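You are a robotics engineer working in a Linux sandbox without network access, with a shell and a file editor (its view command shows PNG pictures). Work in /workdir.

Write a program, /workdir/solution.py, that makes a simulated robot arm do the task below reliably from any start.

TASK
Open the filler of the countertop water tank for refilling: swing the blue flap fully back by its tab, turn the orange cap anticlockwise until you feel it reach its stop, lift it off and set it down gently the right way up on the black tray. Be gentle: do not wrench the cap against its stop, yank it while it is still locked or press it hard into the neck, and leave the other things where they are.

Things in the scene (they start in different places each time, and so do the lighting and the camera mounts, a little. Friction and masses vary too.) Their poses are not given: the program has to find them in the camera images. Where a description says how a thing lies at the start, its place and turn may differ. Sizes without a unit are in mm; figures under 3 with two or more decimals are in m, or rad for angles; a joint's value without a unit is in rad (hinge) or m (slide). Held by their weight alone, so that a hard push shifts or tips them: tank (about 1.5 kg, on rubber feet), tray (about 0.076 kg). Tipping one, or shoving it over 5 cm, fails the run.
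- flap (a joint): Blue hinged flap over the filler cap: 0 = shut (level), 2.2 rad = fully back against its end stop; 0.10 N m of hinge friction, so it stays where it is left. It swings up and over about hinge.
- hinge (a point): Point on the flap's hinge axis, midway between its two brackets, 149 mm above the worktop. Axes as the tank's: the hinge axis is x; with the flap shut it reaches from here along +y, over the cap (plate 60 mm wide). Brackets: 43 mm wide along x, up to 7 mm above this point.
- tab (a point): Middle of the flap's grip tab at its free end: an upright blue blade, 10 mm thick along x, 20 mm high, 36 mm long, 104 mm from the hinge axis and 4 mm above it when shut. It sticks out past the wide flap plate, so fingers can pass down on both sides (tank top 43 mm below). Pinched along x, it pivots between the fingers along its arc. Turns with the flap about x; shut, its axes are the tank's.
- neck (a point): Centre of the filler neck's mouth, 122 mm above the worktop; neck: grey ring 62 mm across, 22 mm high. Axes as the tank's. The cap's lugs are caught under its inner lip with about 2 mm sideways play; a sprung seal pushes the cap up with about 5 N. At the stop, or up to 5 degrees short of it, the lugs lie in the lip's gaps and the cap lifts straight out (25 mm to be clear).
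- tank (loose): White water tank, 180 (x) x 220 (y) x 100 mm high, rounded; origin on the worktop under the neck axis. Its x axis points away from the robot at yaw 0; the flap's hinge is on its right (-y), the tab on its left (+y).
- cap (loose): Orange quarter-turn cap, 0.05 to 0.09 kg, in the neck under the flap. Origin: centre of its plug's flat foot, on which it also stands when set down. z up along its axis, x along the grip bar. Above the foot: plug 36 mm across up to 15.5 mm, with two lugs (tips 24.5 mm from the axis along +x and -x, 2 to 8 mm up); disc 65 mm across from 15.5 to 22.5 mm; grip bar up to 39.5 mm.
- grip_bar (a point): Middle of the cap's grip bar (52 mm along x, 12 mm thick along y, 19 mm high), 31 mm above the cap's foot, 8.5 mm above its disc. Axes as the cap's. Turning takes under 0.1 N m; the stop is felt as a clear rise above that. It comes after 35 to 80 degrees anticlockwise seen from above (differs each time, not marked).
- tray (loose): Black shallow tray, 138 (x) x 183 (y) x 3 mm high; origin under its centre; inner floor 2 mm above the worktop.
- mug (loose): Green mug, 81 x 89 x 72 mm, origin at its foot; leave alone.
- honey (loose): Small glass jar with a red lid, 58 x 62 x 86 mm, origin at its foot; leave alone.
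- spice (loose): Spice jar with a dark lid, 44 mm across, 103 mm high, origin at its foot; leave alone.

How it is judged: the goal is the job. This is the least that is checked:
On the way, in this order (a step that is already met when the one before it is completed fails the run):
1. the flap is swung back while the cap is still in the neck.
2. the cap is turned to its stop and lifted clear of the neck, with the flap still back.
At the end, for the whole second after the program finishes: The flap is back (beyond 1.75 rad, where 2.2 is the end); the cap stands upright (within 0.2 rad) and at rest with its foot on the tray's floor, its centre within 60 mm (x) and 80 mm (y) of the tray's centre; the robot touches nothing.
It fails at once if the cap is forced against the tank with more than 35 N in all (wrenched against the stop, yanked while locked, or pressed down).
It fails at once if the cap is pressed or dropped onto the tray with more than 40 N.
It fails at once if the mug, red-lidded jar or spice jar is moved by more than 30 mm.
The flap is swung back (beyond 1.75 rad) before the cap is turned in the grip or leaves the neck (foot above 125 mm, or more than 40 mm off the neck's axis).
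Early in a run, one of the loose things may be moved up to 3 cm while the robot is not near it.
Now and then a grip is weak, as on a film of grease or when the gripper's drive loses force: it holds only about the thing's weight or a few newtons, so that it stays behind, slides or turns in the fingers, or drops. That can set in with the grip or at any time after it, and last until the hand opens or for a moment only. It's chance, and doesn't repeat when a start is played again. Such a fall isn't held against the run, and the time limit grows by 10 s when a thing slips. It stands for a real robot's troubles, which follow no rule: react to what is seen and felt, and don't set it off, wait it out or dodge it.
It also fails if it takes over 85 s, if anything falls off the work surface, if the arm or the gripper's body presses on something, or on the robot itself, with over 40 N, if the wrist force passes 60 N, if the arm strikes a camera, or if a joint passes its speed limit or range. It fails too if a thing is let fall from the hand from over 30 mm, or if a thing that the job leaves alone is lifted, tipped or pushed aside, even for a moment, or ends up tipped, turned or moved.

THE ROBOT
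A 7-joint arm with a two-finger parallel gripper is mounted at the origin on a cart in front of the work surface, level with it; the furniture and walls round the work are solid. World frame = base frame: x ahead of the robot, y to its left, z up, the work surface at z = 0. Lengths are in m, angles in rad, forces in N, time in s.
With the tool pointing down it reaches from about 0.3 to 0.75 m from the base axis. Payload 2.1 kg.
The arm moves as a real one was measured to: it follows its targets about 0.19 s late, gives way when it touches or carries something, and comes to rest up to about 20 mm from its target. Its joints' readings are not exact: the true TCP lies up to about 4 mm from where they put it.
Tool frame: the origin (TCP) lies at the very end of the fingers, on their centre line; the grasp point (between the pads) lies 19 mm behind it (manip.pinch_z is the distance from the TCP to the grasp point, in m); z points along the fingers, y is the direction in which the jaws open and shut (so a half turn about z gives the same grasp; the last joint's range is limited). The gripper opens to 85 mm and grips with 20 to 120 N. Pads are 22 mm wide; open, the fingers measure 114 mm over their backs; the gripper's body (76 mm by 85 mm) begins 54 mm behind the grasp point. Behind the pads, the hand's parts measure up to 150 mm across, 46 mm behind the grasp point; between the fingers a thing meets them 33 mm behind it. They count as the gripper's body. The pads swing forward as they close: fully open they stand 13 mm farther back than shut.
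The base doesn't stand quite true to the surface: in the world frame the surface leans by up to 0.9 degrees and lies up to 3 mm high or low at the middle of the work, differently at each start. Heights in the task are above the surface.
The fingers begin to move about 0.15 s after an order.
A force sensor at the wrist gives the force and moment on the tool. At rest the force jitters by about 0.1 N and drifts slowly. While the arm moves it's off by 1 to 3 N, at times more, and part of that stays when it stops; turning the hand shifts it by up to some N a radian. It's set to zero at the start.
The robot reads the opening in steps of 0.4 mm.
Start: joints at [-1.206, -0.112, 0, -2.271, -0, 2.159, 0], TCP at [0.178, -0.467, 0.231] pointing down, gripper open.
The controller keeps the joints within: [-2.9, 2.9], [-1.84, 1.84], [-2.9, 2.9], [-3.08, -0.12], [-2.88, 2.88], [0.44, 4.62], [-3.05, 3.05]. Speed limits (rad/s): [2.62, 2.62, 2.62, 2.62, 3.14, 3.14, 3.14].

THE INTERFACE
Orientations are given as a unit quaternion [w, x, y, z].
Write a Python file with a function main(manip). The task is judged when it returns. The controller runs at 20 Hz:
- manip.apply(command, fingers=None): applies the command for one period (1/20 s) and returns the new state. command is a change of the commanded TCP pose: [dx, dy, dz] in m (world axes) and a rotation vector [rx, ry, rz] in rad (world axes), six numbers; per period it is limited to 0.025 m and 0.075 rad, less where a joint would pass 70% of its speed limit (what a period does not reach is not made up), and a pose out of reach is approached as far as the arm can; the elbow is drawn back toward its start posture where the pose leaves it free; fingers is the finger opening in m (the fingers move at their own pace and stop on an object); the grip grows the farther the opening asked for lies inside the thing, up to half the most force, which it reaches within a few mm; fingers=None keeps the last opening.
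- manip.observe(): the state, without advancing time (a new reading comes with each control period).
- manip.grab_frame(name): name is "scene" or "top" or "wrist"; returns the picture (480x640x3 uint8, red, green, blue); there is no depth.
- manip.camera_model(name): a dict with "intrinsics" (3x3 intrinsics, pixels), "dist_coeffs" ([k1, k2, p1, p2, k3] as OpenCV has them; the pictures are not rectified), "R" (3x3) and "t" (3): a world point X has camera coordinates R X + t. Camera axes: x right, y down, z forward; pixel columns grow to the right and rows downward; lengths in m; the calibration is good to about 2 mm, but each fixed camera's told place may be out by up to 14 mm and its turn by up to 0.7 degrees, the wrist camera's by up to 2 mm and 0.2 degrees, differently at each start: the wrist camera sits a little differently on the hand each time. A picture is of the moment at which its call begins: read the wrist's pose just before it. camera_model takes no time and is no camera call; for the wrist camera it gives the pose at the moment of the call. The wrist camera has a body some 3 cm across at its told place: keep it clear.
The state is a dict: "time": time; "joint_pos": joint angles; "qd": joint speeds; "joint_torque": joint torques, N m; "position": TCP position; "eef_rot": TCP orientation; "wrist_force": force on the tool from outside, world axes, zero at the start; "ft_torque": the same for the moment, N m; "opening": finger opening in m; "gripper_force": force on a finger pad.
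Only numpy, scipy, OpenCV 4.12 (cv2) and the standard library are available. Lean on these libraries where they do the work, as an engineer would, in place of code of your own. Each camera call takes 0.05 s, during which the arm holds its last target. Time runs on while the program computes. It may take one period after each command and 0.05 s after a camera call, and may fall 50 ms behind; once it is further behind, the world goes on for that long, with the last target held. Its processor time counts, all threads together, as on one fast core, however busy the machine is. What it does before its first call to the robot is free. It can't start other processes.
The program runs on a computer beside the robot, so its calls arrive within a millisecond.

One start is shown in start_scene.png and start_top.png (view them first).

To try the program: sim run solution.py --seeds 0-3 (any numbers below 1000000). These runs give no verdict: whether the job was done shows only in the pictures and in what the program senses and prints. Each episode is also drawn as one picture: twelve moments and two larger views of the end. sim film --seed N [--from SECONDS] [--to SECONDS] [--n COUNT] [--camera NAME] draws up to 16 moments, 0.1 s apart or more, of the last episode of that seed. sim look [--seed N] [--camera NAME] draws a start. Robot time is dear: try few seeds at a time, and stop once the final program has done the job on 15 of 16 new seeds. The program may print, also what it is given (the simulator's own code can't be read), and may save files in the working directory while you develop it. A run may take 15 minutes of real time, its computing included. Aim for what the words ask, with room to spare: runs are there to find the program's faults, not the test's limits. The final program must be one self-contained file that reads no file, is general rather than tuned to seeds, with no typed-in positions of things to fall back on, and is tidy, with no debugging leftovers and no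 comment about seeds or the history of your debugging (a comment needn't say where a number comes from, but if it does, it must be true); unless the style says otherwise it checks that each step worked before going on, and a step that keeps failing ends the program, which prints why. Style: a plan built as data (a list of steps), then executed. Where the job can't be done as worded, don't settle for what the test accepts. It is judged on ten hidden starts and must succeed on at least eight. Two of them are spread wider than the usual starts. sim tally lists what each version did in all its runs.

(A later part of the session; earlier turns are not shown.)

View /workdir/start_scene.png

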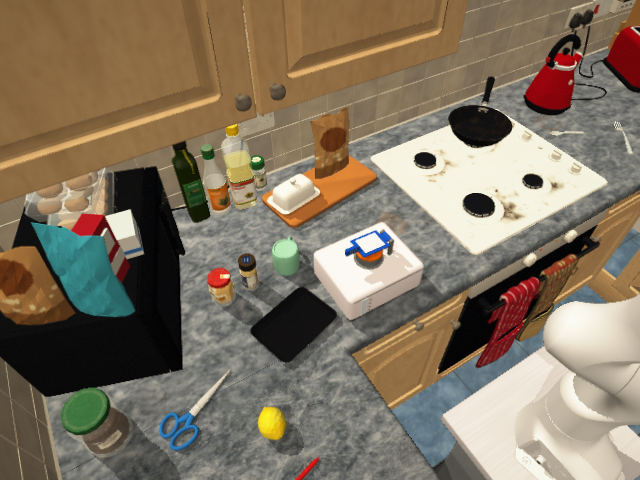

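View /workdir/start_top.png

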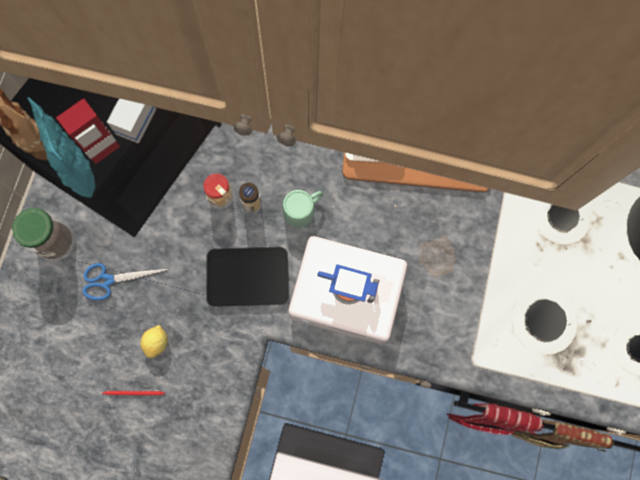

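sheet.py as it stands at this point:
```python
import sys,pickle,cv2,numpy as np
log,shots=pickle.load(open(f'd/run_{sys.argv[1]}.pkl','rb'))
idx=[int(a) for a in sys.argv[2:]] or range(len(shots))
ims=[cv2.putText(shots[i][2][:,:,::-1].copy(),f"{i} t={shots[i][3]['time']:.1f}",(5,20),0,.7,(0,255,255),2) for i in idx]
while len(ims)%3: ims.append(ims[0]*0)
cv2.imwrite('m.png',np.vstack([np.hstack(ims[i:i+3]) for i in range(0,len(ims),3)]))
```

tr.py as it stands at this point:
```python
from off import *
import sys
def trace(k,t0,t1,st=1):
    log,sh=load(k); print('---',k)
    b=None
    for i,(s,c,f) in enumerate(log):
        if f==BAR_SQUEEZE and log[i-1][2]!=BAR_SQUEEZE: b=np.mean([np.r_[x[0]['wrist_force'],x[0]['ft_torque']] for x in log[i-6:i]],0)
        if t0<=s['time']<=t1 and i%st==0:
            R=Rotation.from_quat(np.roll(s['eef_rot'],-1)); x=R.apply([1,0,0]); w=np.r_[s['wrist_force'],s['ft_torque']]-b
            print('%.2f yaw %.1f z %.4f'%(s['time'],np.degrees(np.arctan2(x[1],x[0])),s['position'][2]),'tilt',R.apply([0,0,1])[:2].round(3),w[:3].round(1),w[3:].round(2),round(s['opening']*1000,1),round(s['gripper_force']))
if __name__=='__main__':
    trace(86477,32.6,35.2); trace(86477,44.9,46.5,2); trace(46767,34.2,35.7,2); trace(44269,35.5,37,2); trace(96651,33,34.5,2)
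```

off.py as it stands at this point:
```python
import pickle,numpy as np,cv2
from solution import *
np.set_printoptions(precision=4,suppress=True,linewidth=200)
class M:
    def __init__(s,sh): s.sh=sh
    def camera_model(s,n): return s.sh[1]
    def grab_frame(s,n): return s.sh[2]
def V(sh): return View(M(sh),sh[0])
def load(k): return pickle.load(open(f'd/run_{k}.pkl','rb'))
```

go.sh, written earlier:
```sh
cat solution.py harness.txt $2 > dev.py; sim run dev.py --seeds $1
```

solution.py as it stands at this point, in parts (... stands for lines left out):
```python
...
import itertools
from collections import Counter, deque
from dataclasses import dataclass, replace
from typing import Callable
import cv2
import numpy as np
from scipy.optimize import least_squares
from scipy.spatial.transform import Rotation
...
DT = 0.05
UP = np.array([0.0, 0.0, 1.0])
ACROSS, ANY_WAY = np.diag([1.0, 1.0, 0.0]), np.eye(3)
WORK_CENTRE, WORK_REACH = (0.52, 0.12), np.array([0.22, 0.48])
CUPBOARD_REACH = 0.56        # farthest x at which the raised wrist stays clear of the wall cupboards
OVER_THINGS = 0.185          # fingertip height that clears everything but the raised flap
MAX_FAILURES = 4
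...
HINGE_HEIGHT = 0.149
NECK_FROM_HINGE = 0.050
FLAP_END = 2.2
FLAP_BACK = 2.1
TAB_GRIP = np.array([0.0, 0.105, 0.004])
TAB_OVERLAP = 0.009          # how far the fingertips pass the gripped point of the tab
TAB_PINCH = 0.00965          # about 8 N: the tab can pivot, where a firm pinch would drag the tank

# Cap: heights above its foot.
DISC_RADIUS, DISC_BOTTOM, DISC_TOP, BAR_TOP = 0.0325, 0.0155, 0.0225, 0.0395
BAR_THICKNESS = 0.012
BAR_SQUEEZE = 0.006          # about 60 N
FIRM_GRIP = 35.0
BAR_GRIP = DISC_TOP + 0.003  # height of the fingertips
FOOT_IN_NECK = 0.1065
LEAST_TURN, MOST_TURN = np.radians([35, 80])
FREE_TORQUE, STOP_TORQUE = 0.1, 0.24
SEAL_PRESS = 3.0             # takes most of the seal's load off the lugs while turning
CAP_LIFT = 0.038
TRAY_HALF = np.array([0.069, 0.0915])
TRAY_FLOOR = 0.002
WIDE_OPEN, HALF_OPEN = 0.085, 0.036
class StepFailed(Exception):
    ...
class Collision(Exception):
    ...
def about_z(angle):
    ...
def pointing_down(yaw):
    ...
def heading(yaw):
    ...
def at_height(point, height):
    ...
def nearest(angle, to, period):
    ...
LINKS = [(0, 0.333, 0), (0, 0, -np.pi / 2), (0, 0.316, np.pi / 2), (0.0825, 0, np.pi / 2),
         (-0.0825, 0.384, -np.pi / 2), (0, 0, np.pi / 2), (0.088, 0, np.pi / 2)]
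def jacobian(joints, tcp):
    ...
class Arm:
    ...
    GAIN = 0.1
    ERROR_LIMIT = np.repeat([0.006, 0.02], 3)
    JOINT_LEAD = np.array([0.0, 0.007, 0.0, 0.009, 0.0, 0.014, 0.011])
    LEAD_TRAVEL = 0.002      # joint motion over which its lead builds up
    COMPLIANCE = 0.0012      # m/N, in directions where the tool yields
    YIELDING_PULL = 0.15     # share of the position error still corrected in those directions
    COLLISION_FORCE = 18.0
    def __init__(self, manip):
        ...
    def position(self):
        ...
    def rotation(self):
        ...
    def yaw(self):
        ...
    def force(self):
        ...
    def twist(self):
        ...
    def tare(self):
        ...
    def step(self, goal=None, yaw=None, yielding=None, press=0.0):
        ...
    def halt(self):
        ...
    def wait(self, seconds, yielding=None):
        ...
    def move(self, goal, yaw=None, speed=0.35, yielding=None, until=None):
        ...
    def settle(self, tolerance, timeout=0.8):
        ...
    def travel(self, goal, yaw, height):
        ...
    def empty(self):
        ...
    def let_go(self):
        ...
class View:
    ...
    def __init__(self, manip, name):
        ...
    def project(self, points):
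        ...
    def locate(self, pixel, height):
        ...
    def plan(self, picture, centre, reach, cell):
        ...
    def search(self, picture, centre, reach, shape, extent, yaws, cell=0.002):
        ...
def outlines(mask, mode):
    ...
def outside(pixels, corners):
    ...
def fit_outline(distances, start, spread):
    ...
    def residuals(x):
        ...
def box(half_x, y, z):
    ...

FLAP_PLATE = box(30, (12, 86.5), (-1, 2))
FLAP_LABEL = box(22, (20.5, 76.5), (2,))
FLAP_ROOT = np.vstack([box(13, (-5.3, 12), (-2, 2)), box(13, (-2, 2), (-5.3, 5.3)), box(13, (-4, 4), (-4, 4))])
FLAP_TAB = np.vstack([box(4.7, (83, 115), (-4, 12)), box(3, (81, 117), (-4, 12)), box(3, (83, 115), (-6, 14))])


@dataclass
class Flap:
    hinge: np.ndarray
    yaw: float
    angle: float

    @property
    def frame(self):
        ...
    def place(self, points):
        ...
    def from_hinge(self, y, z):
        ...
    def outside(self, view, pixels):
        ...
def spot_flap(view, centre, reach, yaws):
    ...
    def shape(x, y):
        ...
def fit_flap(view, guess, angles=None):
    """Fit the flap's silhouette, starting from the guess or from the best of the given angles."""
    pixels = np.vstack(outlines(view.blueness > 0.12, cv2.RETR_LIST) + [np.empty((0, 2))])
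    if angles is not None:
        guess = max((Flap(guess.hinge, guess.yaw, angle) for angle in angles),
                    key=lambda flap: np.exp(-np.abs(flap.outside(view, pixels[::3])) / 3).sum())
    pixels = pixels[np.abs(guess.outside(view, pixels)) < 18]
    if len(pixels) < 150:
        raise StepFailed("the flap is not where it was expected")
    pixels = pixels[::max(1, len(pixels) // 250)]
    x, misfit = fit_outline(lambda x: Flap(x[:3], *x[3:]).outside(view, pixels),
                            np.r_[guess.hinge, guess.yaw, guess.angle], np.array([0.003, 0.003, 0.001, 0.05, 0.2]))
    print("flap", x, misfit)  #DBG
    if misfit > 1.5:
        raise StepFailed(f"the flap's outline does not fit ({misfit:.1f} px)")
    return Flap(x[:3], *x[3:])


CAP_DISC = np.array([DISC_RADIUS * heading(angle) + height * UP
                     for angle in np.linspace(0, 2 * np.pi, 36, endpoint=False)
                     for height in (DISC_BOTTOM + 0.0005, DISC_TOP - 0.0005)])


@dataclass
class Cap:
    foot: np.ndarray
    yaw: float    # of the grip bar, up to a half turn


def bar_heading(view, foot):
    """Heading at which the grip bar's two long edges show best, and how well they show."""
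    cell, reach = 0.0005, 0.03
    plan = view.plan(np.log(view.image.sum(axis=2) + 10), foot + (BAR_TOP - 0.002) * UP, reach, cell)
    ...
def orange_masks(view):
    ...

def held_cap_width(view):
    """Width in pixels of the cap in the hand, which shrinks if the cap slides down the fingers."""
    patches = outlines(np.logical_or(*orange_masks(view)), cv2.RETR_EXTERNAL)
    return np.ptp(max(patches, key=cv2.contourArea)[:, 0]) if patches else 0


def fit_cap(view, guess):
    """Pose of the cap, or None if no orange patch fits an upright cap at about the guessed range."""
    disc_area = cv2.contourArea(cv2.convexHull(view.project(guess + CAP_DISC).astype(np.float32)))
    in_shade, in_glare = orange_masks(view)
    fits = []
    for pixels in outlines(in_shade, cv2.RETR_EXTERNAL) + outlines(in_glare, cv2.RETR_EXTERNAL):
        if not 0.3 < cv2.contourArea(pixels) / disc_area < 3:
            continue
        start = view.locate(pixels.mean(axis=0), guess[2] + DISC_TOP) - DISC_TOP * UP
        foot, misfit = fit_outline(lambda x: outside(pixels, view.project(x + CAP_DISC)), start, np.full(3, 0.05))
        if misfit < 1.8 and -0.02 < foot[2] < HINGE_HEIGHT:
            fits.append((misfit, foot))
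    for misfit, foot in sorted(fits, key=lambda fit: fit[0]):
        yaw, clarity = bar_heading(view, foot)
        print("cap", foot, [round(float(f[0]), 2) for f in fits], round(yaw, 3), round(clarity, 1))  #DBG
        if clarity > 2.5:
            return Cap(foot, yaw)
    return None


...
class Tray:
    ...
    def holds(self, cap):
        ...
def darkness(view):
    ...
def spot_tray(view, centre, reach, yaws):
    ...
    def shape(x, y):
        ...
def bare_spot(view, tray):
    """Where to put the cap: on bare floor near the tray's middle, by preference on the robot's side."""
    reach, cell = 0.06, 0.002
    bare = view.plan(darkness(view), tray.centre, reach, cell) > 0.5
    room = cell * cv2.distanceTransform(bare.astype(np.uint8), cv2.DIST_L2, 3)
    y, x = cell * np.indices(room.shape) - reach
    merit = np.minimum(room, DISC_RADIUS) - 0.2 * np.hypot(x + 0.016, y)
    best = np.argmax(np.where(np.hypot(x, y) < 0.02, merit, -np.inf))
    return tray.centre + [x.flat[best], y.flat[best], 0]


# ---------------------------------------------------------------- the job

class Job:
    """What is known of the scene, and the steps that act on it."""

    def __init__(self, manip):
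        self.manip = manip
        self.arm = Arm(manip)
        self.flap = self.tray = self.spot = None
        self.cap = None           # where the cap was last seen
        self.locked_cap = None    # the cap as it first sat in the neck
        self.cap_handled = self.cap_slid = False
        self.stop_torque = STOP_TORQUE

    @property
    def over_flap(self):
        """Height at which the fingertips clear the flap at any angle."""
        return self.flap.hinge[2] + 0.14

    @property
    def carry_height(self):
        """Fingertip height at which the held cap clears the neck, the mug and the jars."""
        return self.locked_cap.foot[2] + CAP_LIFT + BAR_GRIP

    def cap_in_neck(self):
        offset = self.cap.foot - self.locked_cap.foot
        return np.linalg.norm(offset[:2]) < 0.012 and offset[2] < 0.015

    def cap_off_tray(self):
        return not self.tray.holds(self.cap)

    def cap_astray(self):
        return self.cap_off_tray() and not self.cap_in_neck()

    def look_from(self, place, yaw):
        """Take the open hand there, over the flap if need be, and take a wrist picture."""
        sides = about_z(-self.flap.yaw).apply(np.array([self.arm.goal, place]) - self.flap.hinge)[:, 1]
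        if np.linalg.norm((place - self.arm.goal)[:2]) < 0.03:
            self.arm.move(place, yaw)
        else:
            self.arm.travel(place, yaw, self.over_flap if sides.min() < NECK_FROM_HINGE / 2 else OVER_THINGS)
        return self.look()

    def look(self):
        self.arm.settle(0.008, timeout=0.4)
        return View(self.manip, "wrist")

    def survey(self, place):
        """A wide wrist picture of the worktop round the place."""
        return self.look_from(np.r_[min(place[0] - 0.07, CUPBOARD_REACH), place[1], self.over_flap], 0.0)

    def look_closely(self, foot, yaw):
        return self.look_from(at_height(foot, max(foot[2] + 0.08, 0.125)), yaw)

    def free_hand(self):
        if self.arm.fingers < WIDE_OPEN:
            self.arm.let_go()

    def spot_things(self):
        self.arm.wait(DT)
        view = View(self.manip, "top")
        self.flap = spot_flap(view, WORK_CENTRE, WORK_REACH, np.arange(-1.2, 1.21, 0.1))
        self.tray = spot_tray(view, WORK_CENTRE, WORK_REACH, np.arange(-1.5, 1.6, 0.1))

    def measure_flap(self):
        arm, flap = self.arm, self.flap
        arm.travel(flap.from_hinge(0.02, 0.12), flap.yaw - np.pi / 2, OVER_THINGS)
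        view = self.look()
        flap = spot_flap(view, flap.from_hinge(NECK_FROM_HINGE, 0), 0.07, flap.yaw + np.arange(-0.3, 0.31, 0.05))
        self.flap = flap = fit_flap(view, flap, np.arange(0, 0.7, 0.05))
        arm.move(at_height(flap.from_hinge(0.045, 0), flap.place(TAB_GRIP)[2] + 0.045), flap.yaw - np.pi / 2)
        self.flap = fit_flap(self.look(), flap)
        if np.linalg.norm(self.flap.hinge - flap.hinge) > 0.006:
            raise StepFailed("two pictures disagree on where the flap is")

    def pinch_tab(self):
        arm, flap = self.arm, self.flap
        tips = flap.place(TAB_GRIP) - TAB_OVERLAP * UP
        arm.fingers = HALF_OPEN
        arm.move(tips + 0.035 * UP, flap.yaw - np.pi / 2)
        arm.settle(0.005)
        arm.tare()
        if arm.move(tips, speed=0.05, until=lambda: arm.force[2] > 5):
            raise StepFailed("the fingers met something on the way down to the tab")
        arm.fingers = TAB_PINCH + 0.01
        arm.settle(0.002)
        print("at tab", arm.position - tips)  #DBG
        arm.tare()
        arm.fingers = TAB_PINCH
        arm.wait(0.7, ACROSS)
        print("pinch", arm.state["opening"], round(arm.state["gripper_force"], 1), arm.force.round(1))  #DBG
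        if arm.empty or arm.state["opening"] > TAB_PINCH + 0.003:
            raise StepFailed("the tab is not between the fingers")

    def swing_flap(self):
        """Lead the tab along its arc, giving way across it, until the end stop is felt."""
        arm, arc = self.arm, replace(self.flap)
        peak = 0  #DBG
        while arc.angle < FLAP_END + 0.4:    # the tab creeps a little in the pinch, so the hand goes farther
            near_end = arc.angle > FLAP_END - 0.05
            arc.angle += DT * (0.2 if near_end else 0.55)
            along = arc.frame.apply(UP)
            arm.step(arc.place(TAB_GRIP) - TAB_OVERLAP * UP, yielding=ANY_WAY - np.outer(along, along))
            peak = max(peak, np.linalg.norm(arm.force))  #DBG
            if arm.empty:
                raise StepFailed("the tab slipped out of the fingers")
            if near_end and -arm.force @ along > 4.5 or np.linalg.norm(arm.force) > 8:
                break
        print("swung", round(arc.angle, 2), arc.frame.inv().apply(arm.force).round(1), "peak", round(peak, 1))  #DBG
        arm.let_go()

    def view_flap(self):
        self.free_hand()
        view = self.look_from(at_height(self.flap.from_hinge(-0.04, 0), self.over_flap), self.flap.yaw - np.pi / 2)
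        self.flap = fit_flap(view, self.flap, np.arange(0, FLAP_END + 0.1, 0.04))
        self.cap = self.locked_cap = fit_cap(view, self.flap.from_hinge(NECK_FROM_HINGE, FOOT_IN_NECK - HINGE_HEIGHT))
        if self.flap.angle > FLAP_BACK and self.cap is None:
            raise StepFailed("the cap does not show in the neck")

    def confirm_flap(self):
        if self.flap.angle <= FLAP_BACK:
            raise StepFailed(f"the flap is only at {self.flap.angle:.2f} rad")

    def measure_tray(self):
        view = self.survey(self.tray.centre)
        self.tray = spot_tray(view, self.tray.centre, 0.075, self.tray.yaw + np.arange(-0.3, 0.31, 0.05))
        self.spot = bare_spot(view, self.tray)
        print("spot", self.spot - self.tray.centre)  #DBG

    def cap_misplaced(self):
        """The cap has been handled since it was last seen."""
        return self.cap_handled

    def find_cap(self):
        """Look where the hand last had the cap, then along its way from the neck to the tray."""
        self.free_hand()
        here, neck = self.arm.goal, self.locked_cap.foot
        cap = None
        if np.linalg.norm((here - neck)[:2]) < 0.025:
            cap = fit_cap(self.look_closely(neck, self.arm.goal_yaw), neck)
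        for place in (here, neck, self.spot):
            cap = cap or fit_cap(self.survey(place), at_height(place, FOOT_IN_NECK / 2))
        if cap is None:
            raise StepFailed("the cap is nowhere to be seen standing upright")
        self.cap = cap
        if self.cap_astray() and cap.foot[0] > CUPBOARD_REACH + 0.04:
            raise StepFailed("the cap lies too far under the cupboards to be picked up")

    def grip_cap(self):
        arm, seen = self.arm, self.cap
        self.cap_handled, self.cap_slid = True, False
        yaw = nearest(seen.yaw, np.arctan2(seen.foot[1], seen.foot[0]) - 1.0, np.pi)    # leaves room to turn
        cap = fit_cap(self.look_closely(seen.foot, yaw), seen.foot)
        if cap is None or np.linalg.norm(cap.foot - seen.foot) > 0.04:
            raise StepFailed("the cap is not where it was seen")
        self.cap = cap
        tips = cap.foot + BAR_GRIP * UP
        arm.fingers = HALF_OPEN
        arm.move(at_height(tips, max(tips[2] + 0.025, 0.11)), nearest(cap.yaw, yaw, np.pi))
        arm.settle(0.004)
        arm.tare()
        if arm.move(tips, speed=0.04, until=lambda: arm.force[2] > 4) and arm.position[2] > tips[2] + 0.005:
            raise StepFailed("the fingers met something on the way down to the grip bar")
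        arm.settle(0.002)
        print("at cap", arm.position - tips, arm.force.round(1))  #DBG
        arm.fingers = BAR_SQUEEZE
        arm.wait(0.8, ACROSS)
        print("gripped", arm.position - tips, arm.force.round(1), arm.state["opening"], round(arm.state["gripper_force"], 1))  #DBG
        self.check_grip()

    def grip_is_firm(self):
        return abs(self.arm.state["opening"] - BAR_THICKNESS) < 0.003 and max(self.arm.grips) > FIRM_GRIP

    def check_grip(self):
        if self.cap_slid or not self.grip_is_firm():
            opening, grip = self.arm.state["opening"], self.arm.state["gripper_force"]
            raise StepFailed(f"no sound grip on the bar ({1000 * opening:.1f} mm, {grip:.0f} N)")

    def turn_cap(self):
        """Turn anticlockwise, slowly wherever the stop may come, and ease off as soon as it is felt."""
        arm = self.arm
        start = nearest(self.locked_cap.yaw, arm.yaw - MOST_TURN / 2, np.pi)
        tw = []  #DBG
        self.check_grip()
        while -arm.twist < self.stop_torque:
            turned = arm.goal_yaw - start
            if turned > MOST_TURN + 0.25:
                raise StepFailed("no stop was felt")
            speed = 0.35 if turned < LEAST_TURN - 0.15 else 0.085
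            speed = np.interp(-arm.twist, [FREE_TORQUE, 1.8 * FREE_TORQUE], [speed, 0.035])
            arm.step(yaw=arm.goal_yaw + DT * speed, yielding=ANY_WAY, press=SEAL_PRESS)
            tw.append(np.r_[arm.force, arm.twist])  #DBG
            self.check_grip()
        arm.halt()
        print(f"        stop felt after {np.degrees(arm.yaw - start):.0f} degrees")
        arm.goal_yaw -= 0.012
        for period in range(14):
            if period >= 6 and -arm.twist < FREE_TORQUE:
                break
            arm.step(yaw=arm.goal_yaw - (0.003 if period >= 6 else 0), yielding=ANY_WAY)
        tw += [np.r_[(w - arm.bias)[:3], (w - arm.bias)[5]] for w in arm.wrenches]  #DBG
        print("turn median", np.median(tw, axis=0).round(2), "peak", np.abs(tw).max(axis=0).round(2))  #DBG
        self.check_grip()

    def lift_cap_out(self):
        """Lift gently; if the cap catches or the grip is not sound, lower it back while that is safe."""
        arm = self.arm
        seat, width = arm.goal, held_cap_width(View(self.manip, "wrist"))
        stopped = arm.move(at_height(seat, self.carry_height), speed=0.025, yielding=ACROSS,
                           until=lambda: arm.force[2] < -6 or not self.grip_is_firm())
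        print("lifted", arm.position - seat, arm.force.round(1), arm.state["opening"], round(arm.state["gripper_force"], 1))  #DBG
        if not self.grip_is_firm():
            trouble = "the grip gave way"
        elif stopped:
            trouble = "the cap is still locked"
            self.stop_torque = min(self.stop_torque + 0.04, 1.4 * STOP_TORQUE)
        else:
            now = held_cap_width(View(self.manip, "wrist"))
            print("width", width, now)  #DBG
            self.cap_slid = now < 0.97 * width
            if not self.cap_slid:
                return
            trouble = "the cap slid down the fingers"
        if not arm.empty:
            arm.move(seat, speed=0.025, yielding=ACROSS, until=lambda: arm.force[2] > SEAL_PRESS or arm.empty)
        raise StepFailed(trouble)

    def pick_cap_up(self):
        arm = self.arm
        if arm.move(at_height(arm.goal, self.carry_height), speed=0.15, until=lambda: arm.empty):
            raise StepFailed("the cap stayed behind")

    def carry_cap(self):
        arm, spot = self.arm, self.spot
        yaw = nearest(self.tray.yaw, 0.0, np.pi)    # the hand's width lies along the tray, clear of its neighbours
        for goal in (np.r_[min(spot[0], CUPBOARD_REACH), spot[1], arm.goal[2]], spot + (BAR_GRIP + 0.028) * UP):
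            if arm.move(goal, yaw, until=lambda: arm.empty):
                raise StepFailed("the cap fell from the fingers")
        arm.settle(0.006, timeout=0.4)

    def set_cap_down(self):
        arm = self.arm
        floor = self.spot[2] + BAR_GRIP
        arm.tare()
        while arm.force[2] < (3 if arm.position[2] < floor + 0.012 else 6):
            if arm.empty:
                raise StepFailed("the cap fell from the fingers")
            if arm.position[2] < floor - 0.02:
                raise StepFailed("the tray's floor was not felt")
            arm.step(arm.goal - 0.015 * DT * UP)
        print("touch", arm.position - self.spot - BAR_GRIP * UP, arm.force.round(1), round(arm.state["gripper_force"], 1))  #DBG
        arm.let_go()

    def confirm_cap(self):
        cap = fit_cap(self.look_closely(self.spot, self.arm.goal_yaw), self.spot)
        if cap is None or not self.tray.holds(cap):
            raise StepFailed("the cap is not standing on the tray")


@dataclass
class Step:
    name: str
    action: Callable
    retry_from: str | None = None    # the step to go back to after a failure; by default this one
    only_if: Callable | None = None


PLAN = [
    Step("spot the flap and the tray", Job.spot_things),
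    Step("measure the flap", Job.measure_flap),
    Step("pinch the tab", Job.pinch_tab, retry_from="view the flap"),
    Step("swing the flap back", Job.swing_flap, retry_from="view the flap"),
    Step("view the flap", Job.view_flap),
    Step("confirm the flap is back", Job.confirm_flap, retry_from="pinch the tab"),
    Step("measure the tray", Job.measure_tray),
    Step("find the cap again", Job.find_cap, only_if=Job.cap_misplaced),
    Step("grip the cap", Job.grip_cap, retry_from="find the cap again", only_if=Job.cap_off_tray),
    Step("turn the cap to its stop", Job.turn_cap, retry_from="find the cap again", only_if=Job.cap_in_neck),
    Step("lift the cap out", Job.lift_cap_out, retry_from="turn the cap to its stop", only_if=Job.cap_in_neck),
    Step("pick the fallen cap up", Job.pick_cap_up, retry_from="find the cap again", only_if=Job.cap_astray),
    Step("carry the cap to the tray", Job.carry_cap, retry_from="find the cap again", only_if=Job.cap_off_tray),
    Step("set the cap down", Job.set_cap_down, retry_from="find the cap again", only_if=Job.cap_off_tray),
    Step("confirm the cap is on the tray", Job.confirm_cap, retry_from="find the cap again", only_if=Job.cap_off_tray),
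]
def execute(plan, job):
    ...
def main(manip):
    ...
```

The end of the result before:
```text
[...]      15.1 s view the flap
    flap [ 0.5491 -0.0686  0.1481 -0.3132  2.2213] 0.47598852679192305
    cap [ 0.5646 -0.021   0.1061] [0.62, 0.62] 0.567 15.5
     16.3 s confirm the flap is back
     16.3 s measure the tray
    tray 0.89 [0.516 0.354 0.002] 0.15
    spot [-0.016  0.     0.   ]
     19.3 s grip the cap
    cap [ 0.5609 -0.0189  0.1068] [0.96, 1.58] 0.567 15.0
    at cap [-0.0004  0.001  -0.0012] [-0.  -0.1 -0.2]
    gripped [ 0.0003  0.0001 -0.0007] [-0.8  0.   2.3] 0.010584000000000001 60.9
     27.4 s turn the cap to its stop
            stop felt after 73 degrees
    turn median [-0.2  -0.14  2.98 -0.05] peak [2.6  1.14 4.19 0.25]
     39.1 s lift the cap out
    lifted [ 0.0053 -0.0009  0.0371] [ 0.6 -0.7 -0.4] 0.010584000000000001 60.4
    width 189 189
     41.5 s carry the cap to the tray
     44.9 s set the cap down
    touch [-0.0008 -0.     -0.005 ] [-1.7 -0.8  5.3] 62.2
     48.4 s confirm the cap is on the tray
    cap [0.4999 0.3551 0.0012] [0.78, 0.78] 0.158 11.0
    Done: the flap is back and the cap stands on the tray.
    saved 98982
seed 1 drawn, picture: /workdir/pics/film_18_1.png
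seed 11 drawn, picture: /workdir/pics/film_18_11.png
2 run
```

```bash
cd /workdir; python3 sheet.py 24864 5 6 7 8 9 10; python3 -c "
import tr; tr.trace(24864,33,35.6,2)"
```

View /workdir/m.png

```text
--- 24864
33.00 yaw -71.5 z 0.1530 tilt [ 0.006 -0.   ] [-0.4 -1.  -0.7] [0.06 0.02 0.01] 10.6 62
33.10 yaw -71.5 z 0.1567 tilt [ 0.007 -0.   ] [-0.6 -0.4 -0.2] [0.05 0.02 0.03] 10.6 62
33.20 yaw -71.5 z 0.1594 tilt [ 0.006 -0.   ] [-0.4 -0.3 -0.6] [0.05 0.02 0.02] 10.6 62
33.30 yaw -71.5 z 0.1614 tilt [ 0.005 -0.   ] [-0.3 -0.2 -0.5] [0.05 0.01 0.02] 10.6 62
33.40 yaw -71.5 z 0.1631 tilt [ 0.003 -0.   ] [-0.5 -0.4 -0.6] [0.05 0.01 0.02] 10.6 62
33.50 yaw -71.5 z 0.1648 tilt [ 0.002 -0.   ] [-0.2 -0.2 -0.8] [0.05 0.01 0.01] 11.7 15
33.60 yaw -71.6 z 0.1664 tilt [0.001 0.   ] [-0.1 -0.6 -0.3] [0.06 0.02 0.03] 11.7 14
33.70 yaw -71.6 z 0.1677 tilt [0.001 0.   ] [ 0.2 -0.6 -0.3] [0.06 0.01 0.02] 11.7 14
33.80 yaw -71.6 z 0.1683 tilt [0.001 0.   ] [-0.2 -0.5 -0.4] [0.05 0.02 0.03] 11.7 14
33.90 yaw -71.6 z 0.1683 tilt [0.001 0.   ] [-0.1 -0.5 -0.5] [0.05 0.01 0.03] 11.7 14
34.00 yaw -71.6 z 0.1677 tilt [-0.  0.] [-0.  -0.6  0.1] [ 0.06 -0.01  0.02] 11.7 14
34.10 yaw -71.6 z 0.1656 tilt [-0.005  0.   ] [ 0.1 -1.1 -0.2] [0.05 0.   0.03] 11.7 14
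34.20 yaw -71.6 z 0.1631 tilt [-0.01   0.001] [-0.7 -0.3 -0.2] [0.06 0.   0.03] 11.7 14
34.30 yaw -71.6 z 0.1610 tilt [-0.014  0.001] [-0.5 -0.5 -0. ] [ 0.06 -0.01  0.03] 11.7 14
34.40 yaw -71.6 z 0.1593 tilt [-0.018  0.001] [-0.3 -0.5  0.2] [ 0.05 -0.02  0.02] 11.7 14
34.50 yaw -71.6 z 0.1577 tilt [-0.021  0.001] [-0.1 -0.6  0.2] [ 0.05 -0.01  0.02] 11.7 14
34.60 yaw -71.6 z 0.1561 tilt [-0.023  0.002] [-0.3 -0.3 -0.4] [ 0.05 -0.01  0.03] 11.7 14
34.70 yaw -71.6 z 0.1541 tilt [-0.02   0.001] [ 0.1 -0.5 -0.7] [ 0.06 -0.01  0.03] 11.7 14
34.80 yaw -71.6 z 0.1517 tilt [-0.016  0.001] [ 0.1 -0.5 -0.6] [ 0.05 -0.01  0.02] 11.7 14
34.90 yaw -71.6 z 0.1491 tilt [-0.013  0.001] [-0.4 -0.6 -0.2] [ 0.06 -0.01  0.02] 11.7 14
35.00 yaw -71.6 z 0.1465 tilt [-0.009  0.001] [-1.1 -0.5  8.6] [0.03 0.21 0.01] 11.7 15
35.10 yaw -71.6 z 0.1466 tilt [-0.005  0.   ] [-0.7 -0.8  3. ] [0.13 0.26 0.02] 11.7 14
35.20 yaw -71.7 z 0.1467 tilt [-0.001  0.   ] [-0.4 -0.8  0.6] [ 0.06 -0.01  0.01] 17.8 0
35.30 yaw -71.8 z 0.1467 tilt [ 0.004 -0.   ] [-0.4 -0.3  0.3] [ 0.06 -0.01  0.03] 32.5 0
35.40 yaw -71.8 z 0.1472 tilt [ 0.006 -0.   ] [-0.2 -0.5  0.4] [ 0.05 -0.01  0.03] 35.9 0
35.50 yaw -71.8 z 0.1476 tilt [ 0.006 -0.   ] [ 0.  -0.2  0.4] [ 0.05 -0.01  0.02] 35.9 0
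35.60 yaw -71.8 z 0.1474 tilt [ 0.005 -0.   ] [-0.1 -0.5  0.1] [0.05 0.02 0.02] 35.9 0
```

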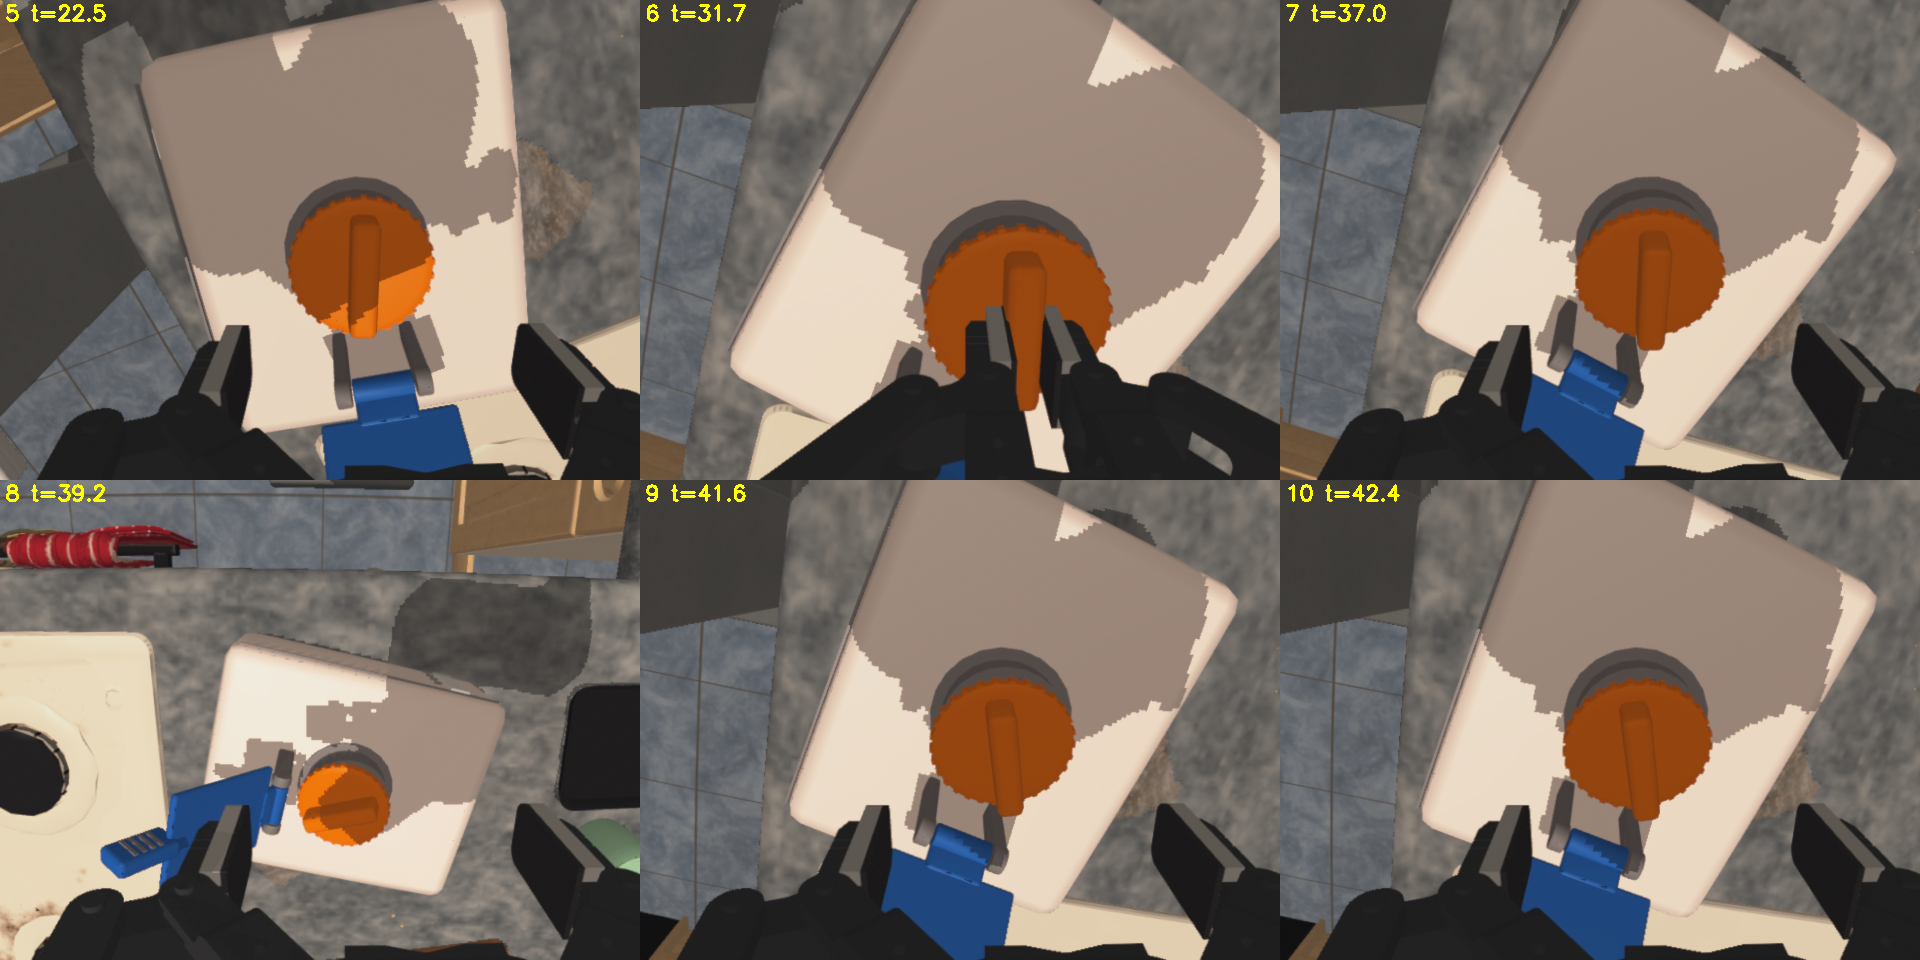

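```bash
cd /workdir; python3 - <<'E'
s=open('solution.py').read()
def rep(a,b):
    global s
    assert s.count(a)==1,a
    s=s.replace(a,b)
rep('''    foot: np.ndarray
    yaw: float    # of the grip bar, up to a half turn
''','''    foot: np.ndarray     # for a leaning cap: as far below its bar as an upright cap's foot
    yaw: float           # of the grip bar, up to a half turn
    lean: float = 0.0
''')
a=s.index("def fit_cap("); b=s.index("@dataclass\nclass Tray")
s=s[:a]+'''def fit_disc(view, pixels, start, may_lean):
    """Fit the cap's disc to an outline. Returns (misfit, foot, lean)."""
    bar = BAR_MIDDLE * UP

    def distances(x):
        disc = Rotation.from_rotvec([x[3], x[4], 0]).apply(CAP_DISC - bar) + bar
        return outside(pixels, view.project(disc + x[:3]))

    x, misfit = fit_outline(distances, np.r_[start, 0, 0], np.repeat([0.05, 0.2 if may_lean else 0.001], [3, 2]))
    return misfit, x[:3], np.hypot(*x[3:])


def fit_cap(view, guess):
    """Pose of the cap, or None if no orange patch at about the guessed range fits it with its bar up."""
    disc_area = cv2.contourArea(cv2.convexHull(view.project(guess + CAP_DISC).astype(np.float32)))
    patches = [pixels for mask in orange_masks(view) for pixels in outlines(mask, cv2.RETR_EXTERNAL)
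               if 0.3 < cv2.contourArea(pixels) / disc_area < 3]
    starts = [view.locate(pixels.mean(axis=0), guess[2] + DISC_TOP) - DISC_TOP * UP for pixels in patches]
    for may_lean in (False, True):
        fits = [fit_disc(view, pixels, start, may_lean) for pixels, start in zip(patches, starts)]
        for misfit, foot, lean in sorted(fits, key=lambda fit: fit[0]):
            print("cap", foot, round(misfit, 2), "lean", round(lean, 2), np.round(bar_heading(view, foot), 2))  #DBG
            if misfit < (1.6 if may_lean else 1.25) and lean < 0.45 and -0.02 < foot[2] < HINGE_HEIGHT:
                yaw, clarity = bar_heading(view, foot)
                if clarity > 2:
                    return Cap(foot, yaw, lean)
    return None


'''+s[b:]
rep("DISC_TOP, BAR_TOP = 0.0325, 0.0155, 0.0225, 0.0395","DISC_TOP = 0.0325, 0.0155, 0.0225\nBAR_MIDDLE, BAR_TOP = 0.031, 0.0395")
rep("tips = cap.foot + BAR_GRIP * UP","tips = cap.foot + (BAR_GRIP + 0.012 * cap.lean) * UP")
rep("arm.position[2] > tips[2] + 0.005","arm.position[2] > tips[2] + 0.006")
rep("< 0.012 and offset[2] < 0.015","< 0.015 and offset[2] < 0.025")
rep("self.cap_handled = self.cap_slid = False","self.cap_handled = self.cap_slid = self.stop_felt = False")
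rep('''    def cap_off_tray(self):''','''    def cap_locked(self):
        return self.cap_in_neck() and not self.stop_felt

    def cap_off_tray(self):''')
rep('''#DBG
        self.check_grip()

    def grip_is_firm''','''#DBG

    def grip_is_firm''')
rep('''        tw = []  #DBG
        self.check_grip()
''','''        tw = []  #DBG
''')
rep('''#DBG
        self.check_grip()

    def lift_cap_out''','''#DBG
        self.check_grip()
        self.stop_felt = True

    def lift_cap_out''')
rep('''            trouble = "the cap is still locked"
''','''            trouble = "the cap is still locked"
            self.stop_felt = False
''')
rep('''        arm.let_go()

    def confirm_cap(self):
        cap = fit_cap(self.look_closely(self.spot, self.arm.goal_yaw), self.spot)
        if cap is None or not self.tray.holds(cap):''','''        arm.let_go()
        self.cap = Cap(self.spot, arm.goal_yaw)

    def confirm_cap(self):
        cap = fit_cap(self.look_closely(self.cap.foot, self.arm.goal_yaw), self.cap.foot)
        if cap is None or cap.lean > 0.2 or not self.tray.holds(cap):''')
rep('''    Step("turn the cap to its stop", Job.turn_cap, retry_from="find the cap again", only_if=Job.cap_in_neck),
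    Step("lift the cap out", Job.lift_cap_out, retry_from="turn the cap to its stop", only_if''','''    Step("confirm the grip", Job.check_grip, retry_from="find the cap again", only_if=Job.cap_off_tray),
    Step("turn the cap to its stop", Job.turn_cap, retry_from="find the cap again", only_if=Job.cap_locked),
    Step("lift the cap out", Job.lift_cap_out, retry_from="confirm the grip", only_if''')
rep('''Job.confirm_cap, retry_from="find the cap again", only_if=Job.cap_off_tray),''','''Job.confirm_cap, retry_from="find the cap again"),''')
rep("arm.move(seat, speed=0.025, yielding=ACROSS, until=lambda: arm.force[2] > SEAL_PRESS or arm.empty)","arm.move(seat, speed=0.02, until=lambda: arm.force[2] > SEAL_PRESS or arm.empty)")
rep("nowhere to be seen standing upright","nowhere to be seen the right way up")
rep('raise StepFailed("the cap is not where it was seen")','raise StepFailed("from close by, the cap does not show there the right way up")')
open('solution.py','w').write(s)
E
python3 - <<'E'
from off import *
import time
l,s=load(24864)
for i in (5,7,8,9): t=time.time(); print(i,fit_cap(V(s[i]),np.array([.547,-.034,.105])),time.time()-t)
l,s=load(74598)
for i in (14,16): print(i,fit_cap(V(s[i]),np.array([.498,.363,.003])))
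E
sh go.sh 10 f3.txt
```

```text
cap [ 0.5466 -0.0338  0.1055] 0.89 lean 0.0 [1.15 9.83]
5 Cap(foot=array([ 0.5466, -0.0338,  0.1055]), yaw=np.float64(1.1528408640623444), lean=np.float64(0.00023183991760759138)) 0.2822606563568115
cap [ 0.5477 -0.0378  0.1159] 0.93 lean 0.25 [ 1.86 18.24]
7 Cap(foot=array([ 0.5477, -0.0378,  0.1159]), yaw=np.float64(1.8628515509826609), lean=np.float64(0.25430783975002674)) 0.30289578437805176
cap [ 0.5514 -0.0369  0.1109] 1.29 lean 0.0 [1.76 6.57]
cap [ 0.5544 -0.0371  0.1061] 1.33 lean 0.0 [1.76 6.17]
cap [ 0.5496 -0.0399  0.1168] 0.49 lean 0.23 [1.76 4.14]
8 Cap(foot=array([ 0.5496, -0.0399,  0.1168]), yaw=np.float64(1.7635925899341889), lean=np.float64(0.22880775590125293)) 0.48421168327331543
cap [ 0.5476 -0.0379  0.1155] 0.88 lean 0.25 [ 1.88 21.54]
9 Cap(foot=array([ 0.5476, -0.0379,  0.1155]), yaw=np.float64(1.8832834308593964), lean=np.float64(0.25377428699013427)) 0.3101203441619873
cap [ 0.4969  0.3627 -0.0115] 3.06 lean 0.31 [2.9  2.65]
cap [ 0.4964  0.3634 -0.0088] 3.17 lean 0.32 [2.91 2.99]
cap [0.4907 0.3583 0.0045] 0.64 lean 0.66 [2.06 1.72]
cap [0.4904 0.3583 0.0059] 0.65 lean 0.67 [1.42 1.79]
14 None
cap [ 0.4969  0.3622 -0.012 ] 3.12 lean 0.31 [2.89 2.17]
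cap [ 0.4965  0.3629 -0.0085] 3.21 lean 0.29 [2.89 2.  ]
cap [0.4906 0.3583 0.0058] 0.64 lean 0.67 [1.42 1.95]
cap [0.4909 0.3582 0.0044] 0.67 lean 0.65 [1.42 1.88]
16 None
seed 10: ran (54.08 s, 0.28 s of it while the program computed)
  peaks (forces smoothed over 0.04 s; joint_speed as a share of its limit): {'wrist_N': 6.6, 'joint_speed': 0.33}
  printed:
      0.0 s spot the flap and the tray
    tray 0.87 [0.537 0.312 0.002] 0.0
      0.1 s measure the flap
    flap [ 0.5366 -0.0808  0.1522 -0.2286  0.0365] 0.4629558158031557
    flap [ 0.536  -0.0799  0.152  -0.2253  0.0572] 0.5652501152935088
      4.8 s pinch the tab
    at tab [ 0.0022 -0.0008 -0.0019]
    pinch 0.009828 8.2 [ 0.  -0.1 -0.8]
      9.3 s swing the flap back
    swung 2.37 [-0.3  1.3 -5.4] peak 5.6
     15.2 s view the flap
    flap [ 0.5374 -0.0834  0.1479 -0.2178  2.2282] 0.5097155214403131
    cap [ 0.5486 -0.0339  0.1079] 0.54 lean 0.0 [ 1.15 42.09]
     16.5 s confirm the flap is back
     16.5 s measure the tray
    tray 0.85 [0.555 0.282 0.002] 0.0
    spot [-0.016  0.     0.   ]
     19.4 s grip the cap
    cap [ 0.5467 -0.0339  0.1053] 0.88 lean 0.0 [ 1.15 10.97]
    at cap [-0.001   0.0003  0.0015] [-0.5  0.2  1.4]
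    gripped [-0.0006  0.0008  0.0028] [-0.9 -0.1  4. ] 0.010584000000000001 62.8
     26.2 s confirm the grip
     26.2 s turn the cap to its stop
            stop felt after 44 degrees
    turn median [-0.11 -0.09  3.52 -0.03] peak [1.27 1.19 4.63 0.3 ]
     31.6 s lift the cap out
    INJECT weak 33.2
    lifted [ 0.0014 -0.0005  0.033 ] [-0.3 -0.3 -0.8] 0.011718000000000001 14.5
            failed: the grip gave way
     36.0 s confirm the grip
            failed: no sound grip on the bar (11.7 mm, 15 N)
     36.0 s find the cap again
    cap [ 0.5474 -0.0319  0.1112] 0.97 lean 0.0 [ 1.9  52.75]
     37.9 s grip the cap
    cap [ 0.5474 -0.0319  0.1114] 0.99 lean 0.0 [ 1.9  59.83]
    at cap [-0.0005  0.0002  0.0006] [ 0.1 -0.   0. ]
    gripped [0.0006 0.0003 0.001 ] [-1.4 -0.5  2.8] 0.010206000000000002 61.5
     41.7 s confirm the grip
     41.7 s lift the cap out
    lifted [ 0.0022 -0.0003  0.0361] [ 0.   0.2 -0.4] 0.010206000000000002 61.1
    width 187 187
     44.0 s carry the cap to the tray
    INJECT drop 46.15
     47.0 s set the cap down
            failed: the cap fell from the fingers
     47.0 s find the cap again
    cap [0.5282 0.2982 0.0142] 0.4 lean 0.0 [2.73 3.42]
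     50.4 s confirm the cap is on the tray
    cap [0.5276 0.3001 0.0083] 0.78 lean 0.0 [ 2.73 24.72]
    Done: the flap is back and the cap stands on the tray.
    saved 24864
seed 10 drawn, picture: /workdir/pics/film_19_10.png
1 run
```

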